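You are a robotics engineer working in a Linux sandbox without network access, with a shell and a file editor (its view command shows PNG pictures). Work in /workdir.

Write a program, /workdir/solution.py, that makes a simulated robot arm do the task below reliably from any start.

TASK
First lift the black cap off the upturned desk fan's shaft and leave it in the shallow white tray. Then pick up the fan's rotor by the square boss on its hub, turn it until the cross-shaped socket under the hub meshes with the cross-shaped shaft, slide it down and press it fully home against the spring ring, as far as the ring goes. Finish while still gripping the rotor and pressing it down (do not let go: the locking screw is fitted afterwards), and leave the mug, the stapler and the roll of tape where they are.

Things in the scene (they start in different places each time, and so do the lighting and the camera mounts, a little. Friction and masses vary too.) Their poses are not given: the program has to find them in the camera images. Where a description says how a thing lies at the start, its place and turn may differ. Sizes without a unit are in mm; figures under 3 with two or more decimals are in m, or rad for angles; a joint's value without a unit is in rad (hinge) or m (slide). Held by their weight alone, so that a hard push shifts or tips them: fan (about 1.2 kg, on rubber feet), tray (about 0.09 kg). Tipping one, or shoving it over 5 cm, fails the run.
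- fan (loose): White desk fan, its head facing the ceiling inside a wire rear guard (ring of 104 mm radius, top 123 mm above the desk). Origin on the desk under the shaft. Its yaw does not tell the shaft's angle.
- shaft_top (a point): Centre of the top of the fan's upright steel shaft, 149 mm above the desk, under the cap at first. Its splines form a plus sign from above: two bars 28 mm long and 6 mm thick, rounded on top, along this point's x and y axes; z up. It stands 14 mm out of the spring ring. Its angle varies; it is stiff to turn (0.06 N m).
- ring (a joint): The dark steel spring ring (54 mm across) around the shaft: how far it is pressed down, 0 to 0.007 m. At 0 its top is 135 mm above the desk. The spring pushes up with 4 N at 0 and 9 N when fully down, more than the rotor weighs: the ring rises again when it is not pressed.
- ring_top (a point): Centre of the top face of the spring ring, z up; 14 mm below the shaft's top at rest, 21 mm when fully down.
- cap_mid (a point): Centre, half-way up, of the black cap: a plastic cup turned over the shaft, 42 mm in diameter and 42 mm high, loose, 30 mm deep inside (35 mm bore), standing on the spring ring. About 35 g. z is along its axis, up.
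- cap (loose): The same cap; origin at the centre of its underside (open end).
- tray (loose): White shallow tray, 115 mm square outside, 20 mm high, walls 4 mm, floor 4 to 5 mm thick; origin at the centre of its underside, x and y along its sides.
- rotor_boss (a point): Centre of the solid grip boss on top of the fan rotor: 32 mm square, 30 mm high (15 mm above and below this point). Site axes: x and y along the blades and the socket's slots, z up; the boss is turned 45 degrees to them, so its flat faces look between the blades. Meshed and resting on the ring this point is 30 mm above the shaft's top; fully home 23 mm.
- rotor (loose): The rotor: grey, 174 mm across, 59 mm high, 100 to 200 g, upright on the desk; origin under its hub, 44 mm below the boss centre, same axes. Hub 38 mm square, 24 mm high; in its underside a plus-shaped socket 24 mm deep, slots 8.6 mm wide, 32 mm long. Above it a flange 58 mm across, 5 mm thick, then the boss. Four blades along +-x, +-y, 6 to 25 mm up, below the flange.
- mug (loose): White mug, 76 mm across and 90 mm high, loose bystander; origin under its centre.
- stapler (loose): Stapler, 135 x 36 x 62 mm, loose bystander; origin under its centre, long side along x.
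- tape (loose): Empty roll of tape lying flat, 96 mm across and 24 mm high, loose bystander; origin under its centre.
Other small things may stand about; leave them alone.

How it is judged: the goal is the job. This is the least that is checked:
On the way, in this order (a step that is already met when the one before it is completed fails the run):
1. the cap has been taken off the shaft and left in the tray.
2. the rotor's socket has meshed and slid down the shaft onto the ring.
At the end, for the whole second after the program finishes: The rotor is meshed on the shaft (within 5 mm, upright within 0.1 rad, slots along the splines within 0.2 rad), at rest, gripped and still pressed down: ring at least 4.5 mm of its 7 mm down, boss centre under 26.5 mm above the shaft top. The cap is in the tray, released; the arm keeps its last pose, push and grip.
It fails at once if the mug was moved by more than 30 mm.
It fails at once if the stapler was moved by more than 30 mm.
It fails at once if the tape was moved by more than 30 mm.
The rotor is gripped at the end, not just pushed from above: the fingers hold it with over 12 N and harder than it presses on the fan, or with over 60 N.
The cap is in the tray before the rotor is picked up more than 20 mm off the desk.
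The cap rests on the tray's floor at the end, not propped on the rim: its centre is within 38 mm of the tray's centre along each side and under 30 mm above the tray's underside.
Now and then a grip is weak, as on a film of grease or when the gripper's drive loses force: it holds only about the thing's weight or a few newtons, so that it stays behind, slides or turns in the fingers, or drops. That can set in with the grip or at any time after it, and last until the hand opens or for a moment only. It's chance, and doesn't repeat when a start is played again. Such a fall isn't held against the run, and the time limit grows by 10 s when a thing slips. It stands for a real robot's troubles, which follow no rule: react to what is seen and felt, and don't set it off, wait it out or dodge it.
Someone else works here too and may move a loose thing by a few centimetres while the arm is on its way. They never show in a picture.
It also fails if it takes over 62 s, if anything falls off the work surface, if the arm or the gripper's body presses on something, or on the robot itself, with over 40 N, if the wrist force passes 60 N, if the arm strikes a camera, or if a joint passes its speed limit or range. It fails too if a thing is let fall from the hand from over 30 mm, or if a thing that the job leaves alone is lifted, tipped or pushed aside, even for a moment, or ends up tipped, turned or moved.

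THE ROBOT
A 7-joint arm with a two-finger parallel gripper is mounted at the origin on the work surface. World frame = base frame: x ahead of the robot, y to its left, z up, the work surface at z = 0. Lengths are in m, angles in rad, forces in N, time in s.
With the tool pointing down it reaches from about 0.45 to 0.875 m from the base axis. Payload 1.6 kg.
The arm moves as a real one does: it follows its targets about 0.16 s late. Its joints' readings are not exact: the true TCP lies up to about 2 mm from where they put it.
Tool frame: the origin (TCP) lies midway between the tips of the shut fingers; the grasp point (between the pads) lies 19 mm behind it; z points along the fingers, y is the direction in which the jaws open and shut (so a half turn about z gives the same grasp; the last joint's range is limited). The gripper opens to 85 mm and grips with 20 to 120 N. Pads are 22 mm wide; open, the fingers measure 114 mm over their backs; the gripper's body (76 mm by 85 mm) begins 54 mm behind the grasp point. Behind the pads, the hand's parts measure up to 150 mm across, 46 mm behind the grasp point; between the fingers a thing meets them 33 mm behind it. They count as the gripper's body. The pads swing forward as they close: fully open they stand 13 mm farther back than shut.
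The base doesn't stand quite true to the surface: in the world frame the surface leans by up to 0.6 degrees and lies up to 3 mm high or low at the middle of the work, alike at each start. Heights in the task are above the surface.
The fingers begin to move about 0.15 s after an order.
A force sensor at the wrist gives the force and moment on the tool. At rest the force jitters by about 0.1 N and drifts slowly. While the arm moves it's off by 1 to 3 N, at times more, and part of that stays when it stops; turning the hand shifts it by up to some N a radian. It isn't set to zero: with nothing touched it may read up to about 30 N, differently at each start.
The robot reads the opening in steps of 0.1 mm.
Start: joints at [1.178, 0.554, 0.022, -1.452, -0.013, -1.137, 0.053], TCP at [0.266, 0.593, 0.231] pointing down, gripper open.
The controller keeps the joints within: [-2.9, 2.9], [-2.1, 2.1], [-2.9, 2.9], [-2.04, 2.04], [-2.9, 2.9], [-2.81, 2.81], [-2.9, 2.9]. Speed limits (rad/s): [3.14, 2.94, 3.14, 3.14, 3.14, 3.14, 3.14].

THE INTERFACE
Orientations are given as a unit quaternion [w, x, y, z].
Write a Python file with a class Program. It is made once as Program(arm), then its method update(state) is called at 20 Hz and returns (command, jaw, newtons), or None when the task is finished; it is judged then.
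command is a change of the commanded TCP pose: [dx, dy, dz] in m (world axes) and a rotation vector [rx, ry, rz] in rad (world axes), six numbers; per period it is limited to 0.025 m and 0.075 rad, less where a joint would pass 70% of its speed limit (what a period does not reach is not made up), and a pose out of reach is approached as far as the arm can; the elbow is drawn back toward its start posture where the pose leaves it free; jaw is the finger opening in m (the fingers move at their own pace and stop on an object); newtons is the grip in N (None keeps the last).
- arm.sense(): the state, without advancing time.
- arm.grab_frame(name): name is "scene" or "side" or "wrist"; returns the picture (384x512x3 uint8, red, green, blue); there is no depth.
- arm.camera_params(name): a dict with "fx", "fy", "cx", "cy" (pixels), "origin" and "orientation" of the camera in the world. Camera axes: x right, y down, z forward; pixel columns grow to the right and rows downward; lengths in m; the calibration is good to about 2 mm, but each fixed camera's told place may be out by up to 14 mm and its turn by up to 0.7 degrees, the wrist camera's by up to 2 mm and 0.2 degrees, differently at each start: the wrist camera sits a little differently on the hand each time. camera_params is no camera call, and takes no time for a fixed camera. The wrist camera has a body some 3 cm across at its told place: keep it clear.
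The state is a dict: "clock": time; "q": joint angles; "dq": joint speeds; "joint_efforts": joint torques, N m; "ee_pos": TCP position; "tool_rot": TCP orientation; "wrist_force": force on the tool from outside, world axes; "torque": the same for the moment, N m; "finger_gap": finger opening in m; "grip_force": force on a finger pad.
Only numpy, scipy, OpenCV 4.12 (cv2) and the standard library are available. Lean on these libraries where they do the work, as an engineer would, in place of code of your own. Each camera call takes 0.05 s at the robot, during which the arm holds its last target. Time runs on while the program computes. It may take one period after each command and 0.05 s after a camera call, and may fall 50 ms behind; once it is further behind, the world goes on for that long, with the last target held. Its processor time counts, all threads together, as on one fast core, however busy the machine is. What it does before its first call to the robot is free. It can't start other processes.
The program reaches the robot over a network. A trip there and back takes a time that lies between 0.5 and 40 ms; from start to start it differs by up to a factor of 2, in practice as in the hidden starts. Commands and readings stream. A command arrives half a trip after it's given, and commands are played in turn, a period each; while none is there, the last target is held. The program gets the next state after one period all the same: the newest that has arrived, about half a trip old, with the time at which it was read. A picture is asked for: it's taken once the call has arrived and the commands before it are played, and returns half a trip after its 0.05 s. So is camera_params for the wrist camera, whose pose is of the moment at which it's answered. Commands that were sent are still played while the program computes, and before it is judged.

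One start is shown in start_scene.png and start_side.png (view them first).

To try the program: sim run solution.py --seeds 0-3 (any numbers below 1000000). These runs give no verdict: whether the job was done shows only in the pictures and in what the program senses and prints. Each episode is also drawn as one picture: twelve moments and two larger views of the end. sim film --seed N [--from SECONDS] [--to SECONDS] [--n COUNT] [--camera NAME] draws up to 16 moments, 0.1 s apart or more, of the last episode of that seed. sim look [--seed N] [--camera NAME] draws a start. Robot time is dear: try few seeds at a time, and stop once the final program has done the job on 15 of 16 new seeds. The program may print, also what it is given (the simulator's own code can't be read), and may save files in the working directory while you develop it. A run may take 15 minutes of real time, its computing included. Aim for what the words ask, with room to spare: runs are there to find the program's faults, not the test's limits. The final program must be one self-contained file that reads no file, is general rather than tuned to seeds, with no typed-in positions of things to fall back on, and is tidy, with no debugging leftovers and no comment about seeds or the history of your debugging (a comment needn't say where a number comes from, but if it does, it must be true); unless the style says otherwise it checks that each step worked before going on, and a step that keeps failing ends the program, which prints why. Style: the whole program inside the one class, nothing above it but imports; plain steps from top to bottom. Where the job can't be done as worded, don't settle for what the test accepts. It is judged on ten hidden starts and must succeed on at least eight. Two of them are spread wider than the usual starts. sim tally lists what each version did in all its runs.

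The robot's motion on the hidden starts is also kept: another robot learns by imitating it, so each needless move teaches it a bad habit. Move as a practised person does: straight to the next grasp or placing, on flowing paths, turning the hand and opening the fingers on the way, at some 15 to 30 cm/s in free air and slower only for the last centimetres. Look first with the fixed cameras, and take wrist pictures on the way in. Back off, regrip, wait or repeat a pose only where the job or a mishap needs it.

View /workdir/start_scene.png

View /workdir/start_side.png

```bash
cd /workdir; ls -la; sim --help; sim run --help; sim look --help; sim film --help; nproc; python3 -V
```

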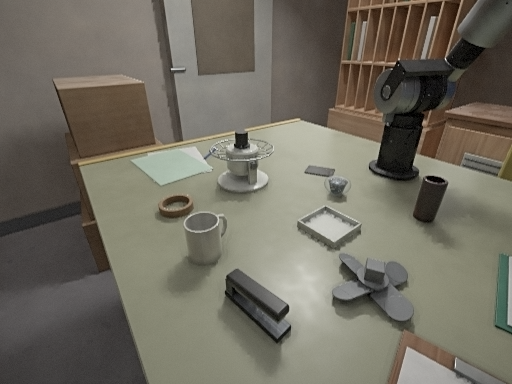

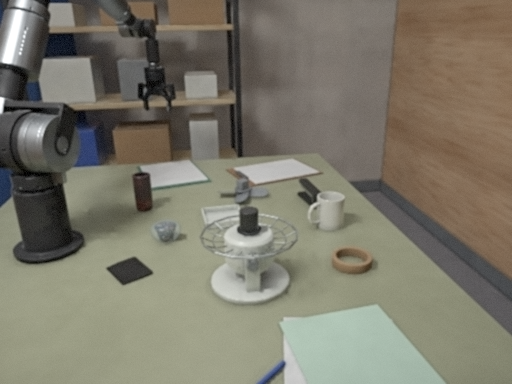

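```text
total 520
drwxr-xr-x  3 agent agent   4096 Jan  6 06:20 .
drwxr-xr-x 23 root  root    4096 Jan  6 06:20 ..
drwxr-xr-x  2 agent agent   4096 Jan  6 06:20 pics
-rw-r--r--  1 agent agent 260546 Jan  1  1970 start_scene.png
-rw-r--r--  1 agent agent 254292 Jan  1  1970 start_side.png
usage: sim [-h] {run,look,film,tally} ...

positional arguments:
  {run,look,film,tally}

options:
  -h, --help            show this help message and exit
usage: sim run [-h] [--seeds SEEDS] [--film] program

positional arguments:
  program

options:
  -h, --help     show this help message and exit
  --seeds SEEDS
  --film
usage: sim look [-h] [--seed SEED] [--camera CAMERA]

options:
  -h, --help       show this help message and exit
  --seed SEED
  --camera CAMERA
usage: sim film [-h] [--seed SEED] [--from START] [--to STOP] [--n N]
                [--camera CAMERA]

options:
  -h, --help       show this help message and exit
  --seed SEED
  --from START
  --to STOP
  --n N
  --camera CAMERA
4
Python 3.13.15
```

```bash
cd /workdir; for s in 0 1 2; do time sim look --seed $s; done; sim look --seed 0 --camera wrist; ls -la pics; sim tally; python3 -c "import matplotlib, PIL"; pip list 2>/dev/null
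```

```text
picture: /workdir/pics/look_1.png
picture: /workdir/pics/look_2.png
picture: /workdir/pics/look_3.png
picture: /workdir/pics/look_4.png
total 1008
drwxr-xr-x 2 agent agent   4096 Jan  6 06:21 .
drwxr-xr-x 3 agent agent   4096 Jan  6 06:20 ..
-rw-r--r-- 1 agent agent 261211 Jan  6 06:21 look_1.png
-rw-r--r-- 1 agent agent 257278 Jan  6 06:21 look_2.png
-rw-r--r-- 1 agent agent 255678 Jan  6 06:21 look_3.png
-rw-r--r-- 1 agent agent 244425 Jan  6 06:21 look_4.png
no runs yet

real	0m4.232s
user	0m0.046s
sys	0m0.012s

real	0m4.135s
user	0m0.054s
sys	0m0.012s

real	0m5.554s
user	0m0.045s
sys	0m0.032s
Traceback (most recent call last):
  File "<string>", line 1, in <module>
    import matplotlib, PIL
ModuleNotFoundError: No module named 'matplotlib'
```

```bash
cd /workdir; for s in 3 4 5 6 7 8; do sim look --seed $s; done;  for s in 0 1 2 3 4 5 6 7 8; do sim look --seed $s --camera side; done; python3 -c "
import cv2,numpy as np
L=lambda i:cv2.imread(f'pics/look_{i}.png')
a=[L(i) for i in [1,2,3,5,6,7,8,9,10]]
print(a[0].shape)
cv2.imwrite('m1.png',np.vstack([np.hstack(a[i*3:i*3+3]) for i in range(3)]))
a=[L(i) for i in range(11,20)]
cv2.imwrite('m2.png',np.vstack([np.hstack(a[i*3:i*3+3]) for i in range(3)]))
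"
```

View /workdir/m1.png

View /workdir/m2.png

View /workdir/pics/look_4.png

```text
picture: /workdir/pics/look_5.png
picture: /workdir/pics/look_6.png
picture: /workdir/pics/look_7.png
picture: /workdir/pics/look_8.png
picture: /workdir/pics/look_9.png
picture: /workdir/pics/look_10.png
picture: /workdir/pics/look_11.png
picture: /workdir/pics/look_12.png
picture: /workdir/pics/look_13.png
picture: /workdir/pics/look_14.png
picture: /workdir/pics/look_15.png
picture: /workdir/pics/look_16.png
picture: /workdir/pics/look_17.png
picture: /workdir/pics/look_18.png
picture: /workdir/pics/look_19.png
(384, 512, 3)
```

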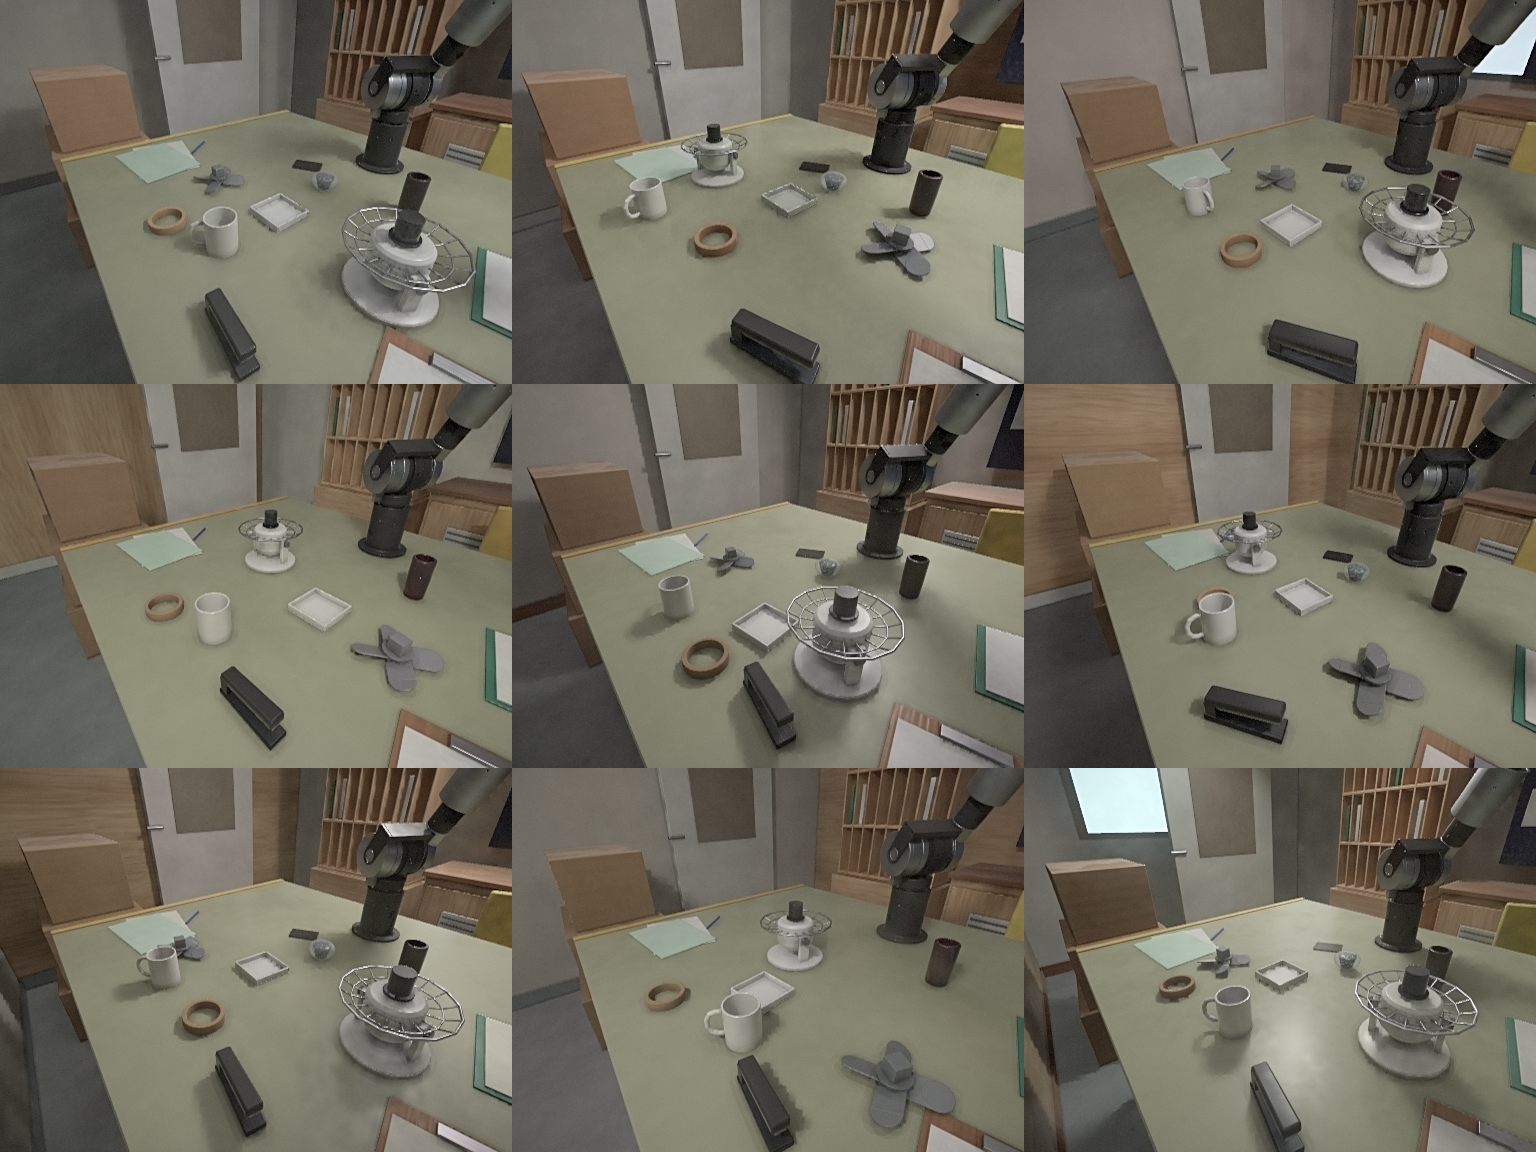

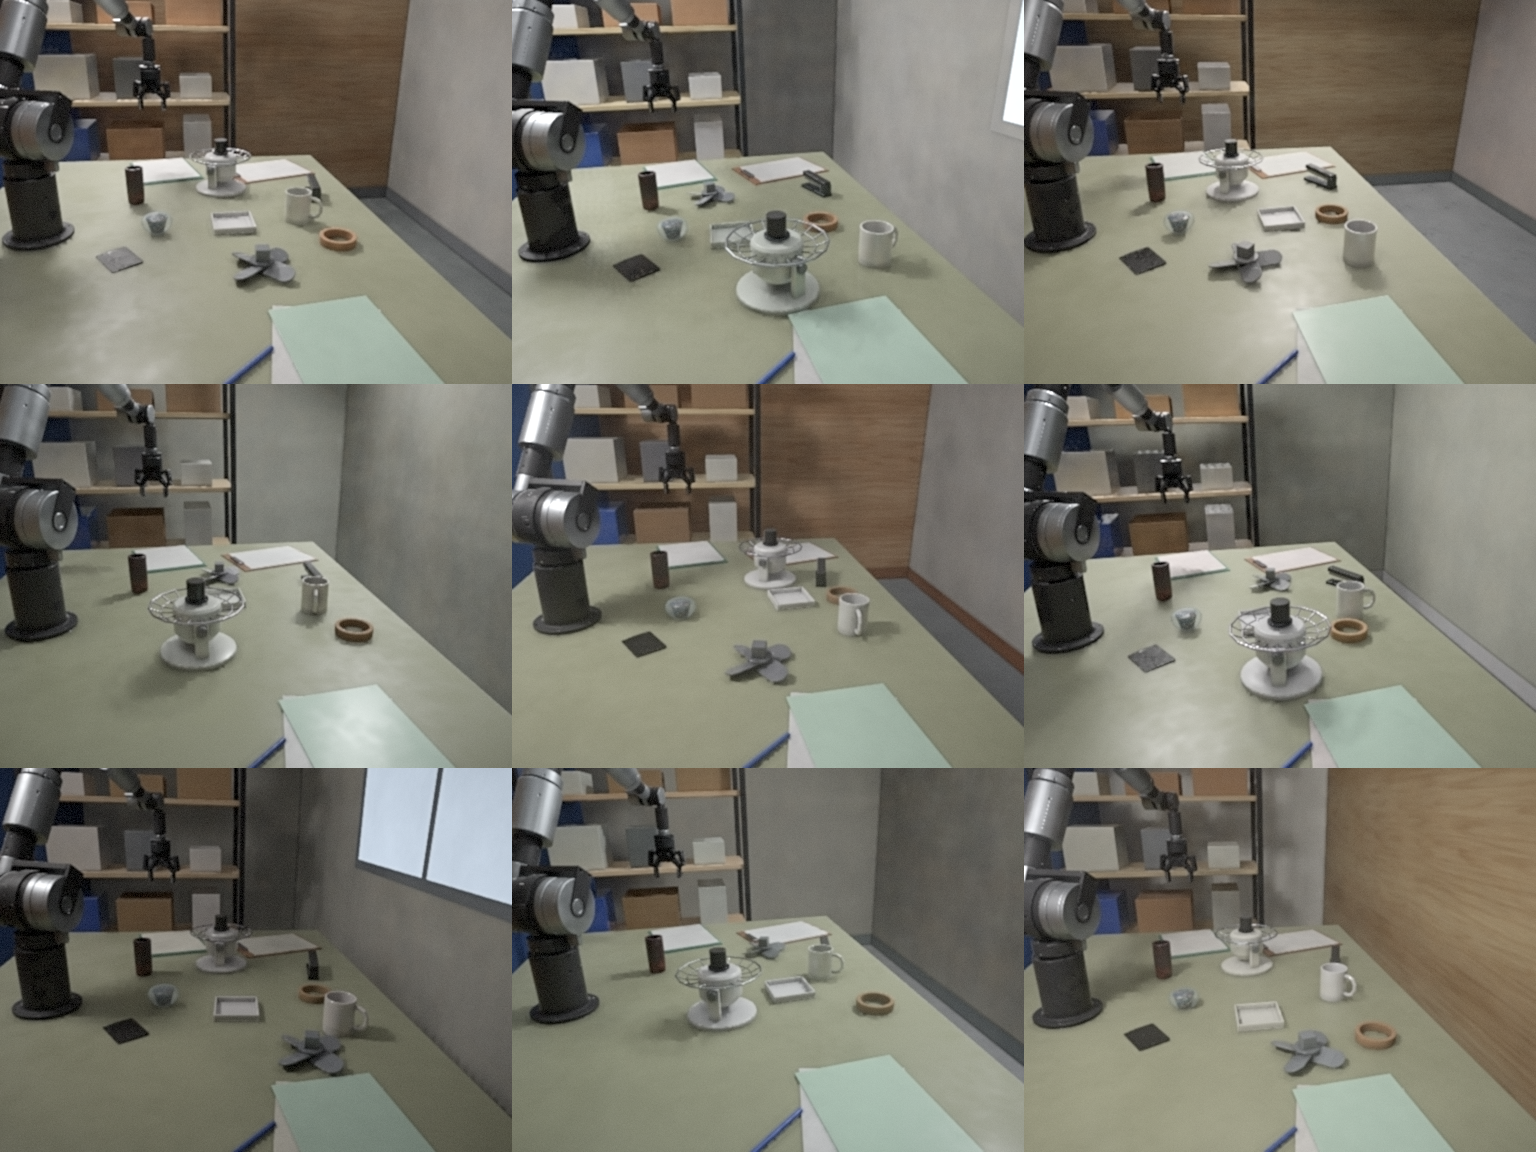

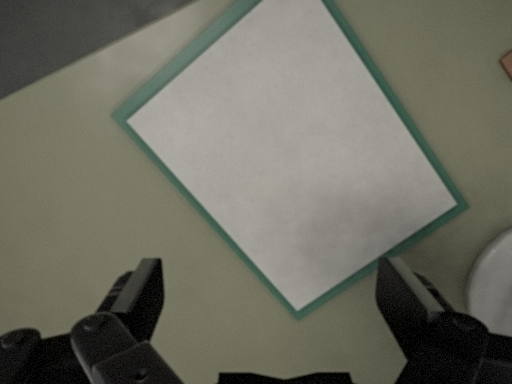

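```bash
cd /workdir; mkdir -p data; cat > probe.py <<'E'
import numpy as np, pickle, time, os
class Program:
    def __init__(s,arm):
        s.arm=arm
    def update(s,st):
        a=s.arm; d={'st':st}
        for n in ['scene','side','wrist']:
            d[n]=(a.grab_frame(n),a.camera_params(n)); print(n,d[n][1], a.sense()['clock'])
        print(st)
        pickle.dump(d,open(f'data/p_{time.time():.2f}.pkl','wb'))
        return None
E
time sim run probe.py --seeds 0-3; ls data pics
```

```text
seed 0: ran (1.48 s)
  peaks (forces smoothed over 0.04 s; joint_speed as a share of its limit): {'wrist_N': 0.02, 'joint_speed': 0.0}
  printed:
    scene {'fx': 269.68178835787813, 'fy': 269.68178835787813, 'cx': 258.46897393404583, 'cy': 184.13712954038152, 'origin': array([0.92620578, 0.43394602, 0.45899867]), 'orientation': array([-0.16991434,  0.28098208,  0.82271343, -0.46402672])} 0.0583
    side {'fx': 426.9460892389224, 'fy': 426.9460892389224, 'cx': 257.1290026362415, 'cy': 190.85382920601612, 'origin': array([ 0.39719877, -1.10474875,  0.47705712]), 'orientation': array([-0.58059126,  0.81022478, -0.06427667,  0.04814675])} 0.1167
    wrist {'fx': 362.60838780630536, 'fy': 362.60838780630536, 'cx': 250.9002097715364, 'cy': 190.36926538496974, 'origin': array([0.28890141, 0.66505303, 0.3728138 ]), 'orientation': array([ 0.14544005,  0.96710995, -0.20631853, -0.03127626])} 0.1833
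    {'clock': 0.0, 'q': array([ 1.17819461,  0.55371404,  0.02247882, -1.45153725, -0.01292324,
           -1.13658041,  0.0528106 ]), 'dq': array([-0.0017281 , -0.00070405, -0.00127093,  0.00015964,  0.00110267,
            0.00336106,  0.00024617]), 'joint_efforts': array([-3.15017782e-02, -4.60361961e+01, -1.73610322e+00,  1.41773967e+01,
           -5.35314917e-01, -3.13677630e-02,  2.16887915e-02]), 'ee_pos': array([0.26544333, 0.59331527, 0.23124357]), 'tool_rot': array([-1.15055988e-05,  8.39159725e-01,  5.43885053e-01, -6.61911008e-05]), 'wrist_force': array([ 2.20574686,  4.16302297, -6.9681882 ]), 'torque': array([ 0.09737461, -0.12742739, -0.04641466]), 'grip_force': 0.0, 'finger_gap': 0.085344}
seed 1: ran (1.49 s)
  peaks (forces smoothed over 0.04 s; joint_speed as a share of its limit): {'wrist_N': 0.02, 'joint_speed': 0.0}
  printed:
    scene {'fx': 269.68178835787813, 'fy': 269.68178835787813, 'cx': 258.46897393404583, 'cy': 184.13712954038152, 'origin': array([0.93253523, 0.41529763, 0.41279736]), 'orientation': array([-0.17909393,  0.29422175,  0.81141253, -0.47219555])} 0.0583
    side {'fx': 426.9460892389224, 'fy': 426.9460892389224, 'cx': 257.1290026362415, 'cy': 190.85382920601612, 'origin': array([ 0.3969635 , -1.09139496,  0.49256127]), 'orientation': array([-0.57366496,  0.81429961, -0.07962349,  0.03853268])} 0.1167
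    wrist {'fx': 362.60838780630536, 'fy': 362.60838780630536, 'cx': 250.9002097715364, 'cy': 190.36926538496974, 'origin': array([0.28889964, 0.66505417, 0.37281591]), 'orientation': array([ 0.14544005,  0.96710995, -0.20631853, -0.03127626])} 0.1917
    {'clock': 0.0, 'q': array([ 1.1782014 ,  0.55372027,  0.02246935, -1.45154401, -0.01292132,
           -1.13656244,  0.05279718]), 'dq': array([-1.48580264e-03, -8.87082506e-05,  1.89026293e-03,  1.59304052e-03,
            1.31065257e-03,  2.10336475e-03,  7.20863951e-04]), 'joint_efforts': array([-2.83346691e-02, -4.60126298e+01, -1.72477404e+00,  1.42054497e+01,
           -5.14322356e-01, -2.23166529e-02,  2.13198067e-02]), 'ee_pos': array([0.26544419, 0.59331624, 0.23123739]), 'tool_rot': array([-1.16992165e-05,  8.39156616e-01,  5.43889851e-01, -6.33281091e-05]), 'wrist_force': array([ 0.59882943, -4.02321948, -1.79831171]), 'torque': array([-0.04120803,  0.01193049, -0.05022225]), 'grip_force': 0.0, 'finger_gap': 0.085344}
seed 2: ran (1.5 s)
  peaks (forces smoothed over 0.04 s; joint_speed as a share of its limit): {'wrist_N': 0.02, 'joint_speed': 0.0}
  printed:
    scene {'fx': 269.68178835787813, 'fy': 269.68178835787813, 'cx': 258.46897393404583, 'cy': 184.13712954038152, 'origin': array([0.9429865 , 0.44675406, 0.43698155]), 'orientation': array([-0.15946287,  0.28754783,  0.81485967, -0.47737988])} 0.0583
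    side {'fx': 426.9460892389224, 'fy': 426.9460892389224, 'cx': 257.1290026362415, 'cy': 190.85382920601612, 'origin': array([ 0.39541235, -1.08275103,  0.51581171]), 'orientation': array([-0.56566382,  0.82003119, -0.06657671,  0.05604321])} 0.125
    wrist {'fx': 362.60838780630536, 'fy': 362.60838780630536, 'cx': 250.9002097715364, 'cy': 190.36926538496974, 'origin': array([0.28889606, 0.66505223, 0.37281922]), 'orientation': array([ 0.14543948,  0.96711007, -0.20631839, -0.03127618])} 0.2
    {'clock': 0.0, 'q': array([ 1.17821055,  0.5537205 ,  0.02247372, -1.45153788, -0.01292871,
           -1.13655699,  0.0528017 ]), 'dq': array([ 0.0009617 ,  0.00057238,  0.00109426, -0.0010483 ,  0.00110611,
            0.00125793,  0.00020868]), 'joint_efforts': array([-3.19269233e-02, -4.60342610e+01, -1.75999574e+00,  1.41771396e+01,
           -5.28858677e-01, -2.97683518e-02, -3.80188731e-03]), 'ee_pos': array([0.26544026, 0.59332368, 0.23123963]), 'tool_rot': array([-1.32518039e-05,  8.39153524e-01,  5.43894622e-01, -5.74111037e-05]), 'wrist_force': array([-0.16560124, -1.48829804, -5.99441154]), 'torque': array([ 0.05862087,  0.08078334, -0.02246206]), 'grip_force': 0.0, 'finger_gap': 0.085344}
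seed 3: ran (1.49 s)
  peaks (forces smoothed over 0.04 s; joint_speed as a share of its limit): {'wrist_N': 0.02, 'joint_speed': 0.0}
  printed:
    scene {'fx': 269.68178835787813, 'fy': 269.68178835787813, 'cx': 258.46897393404583, 'cy': 184.13712954038152, 'origin': array([0.94481048, 0.43310342, 0.43871176]), 'orientation': array([-0.16457555,  0.28930121,  0.81569869, -0.47313353])} 0.0583
    side {'fx': 426.9460892389224, 'fy': 426.9460892389224, 'cx': 257.1290026362415, 'cy': 190.85382920601612, 'origin': array([ 0.37655909, -1.07326819,  0.48178531]), 'orientation': array([-0.57629667,  0.81261165, -0.06667948,  0.05566238])} 0.1167
    wrist {'fx': 362.60838780630536, 'fy': 362.60838780630536, 'cx': 250.9002097715364, 'cy': 190.36926538496974, 'origin': array([0.28890003, 0.66505304, 0.37281513]), 'orientation': array([ 0.14544005,  0.96710995, -0.20631853, -0.03127626])} 0.1917
    {'clock': 0.0, 'q': array([ 1.17820396,  0.55371928,  0.02246693, -1.45153865, -0.01291218,
           -1.13656602,  0.05280385]), 'dq': array([ 9.68075226e-05,  8.99393734e-04, -2.25681239e-04, -6.62519127e-04,
            3.03368115e-04, -1.62486375e-04, -7.38985945e-06]), 'joint_efforts': array([-8.00098656e-03, -4.60241973e+01, -1.74769204e+00,  1.41556177e+01,
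           -5.29471358e-01, -1.60898802e-02,  2.62381942e-02]), 'ee_pos': array([0.26544202, 0.59331837, 0.23123981]), 'tool_rot': array([-1.53232559e-05,  8.39159357e-01,  5.43885622e-01, -6.42683966e-05]), 'wrist_force': array([1.98153597, 0.03197682, 0.26307065]), 'torque': array([ 0.00078368, -0.02853708, -0.0158705 ]), 'grip_force': 0.0, 'finger_gap': 0.085344}
4 run
data:
p_1799216574.23.pkl
p_1799216574.62.pkl
p_1799216574.69.pkl
p_1799216575.14.pkl

pics:
look_1.png
look_10.png
look_11.png
look_12.png
look_13.png
look_14.png
look_15.png
look_16.png
look_17.png
look_18.png
look_19.png
look_2.png
look_3.png
look_4.png
look_5.png
look_6.png
look_7.png
look_8.png
look_9.png

real	0m8.216s
user	0m0.044s
sys	0m0.027s
```

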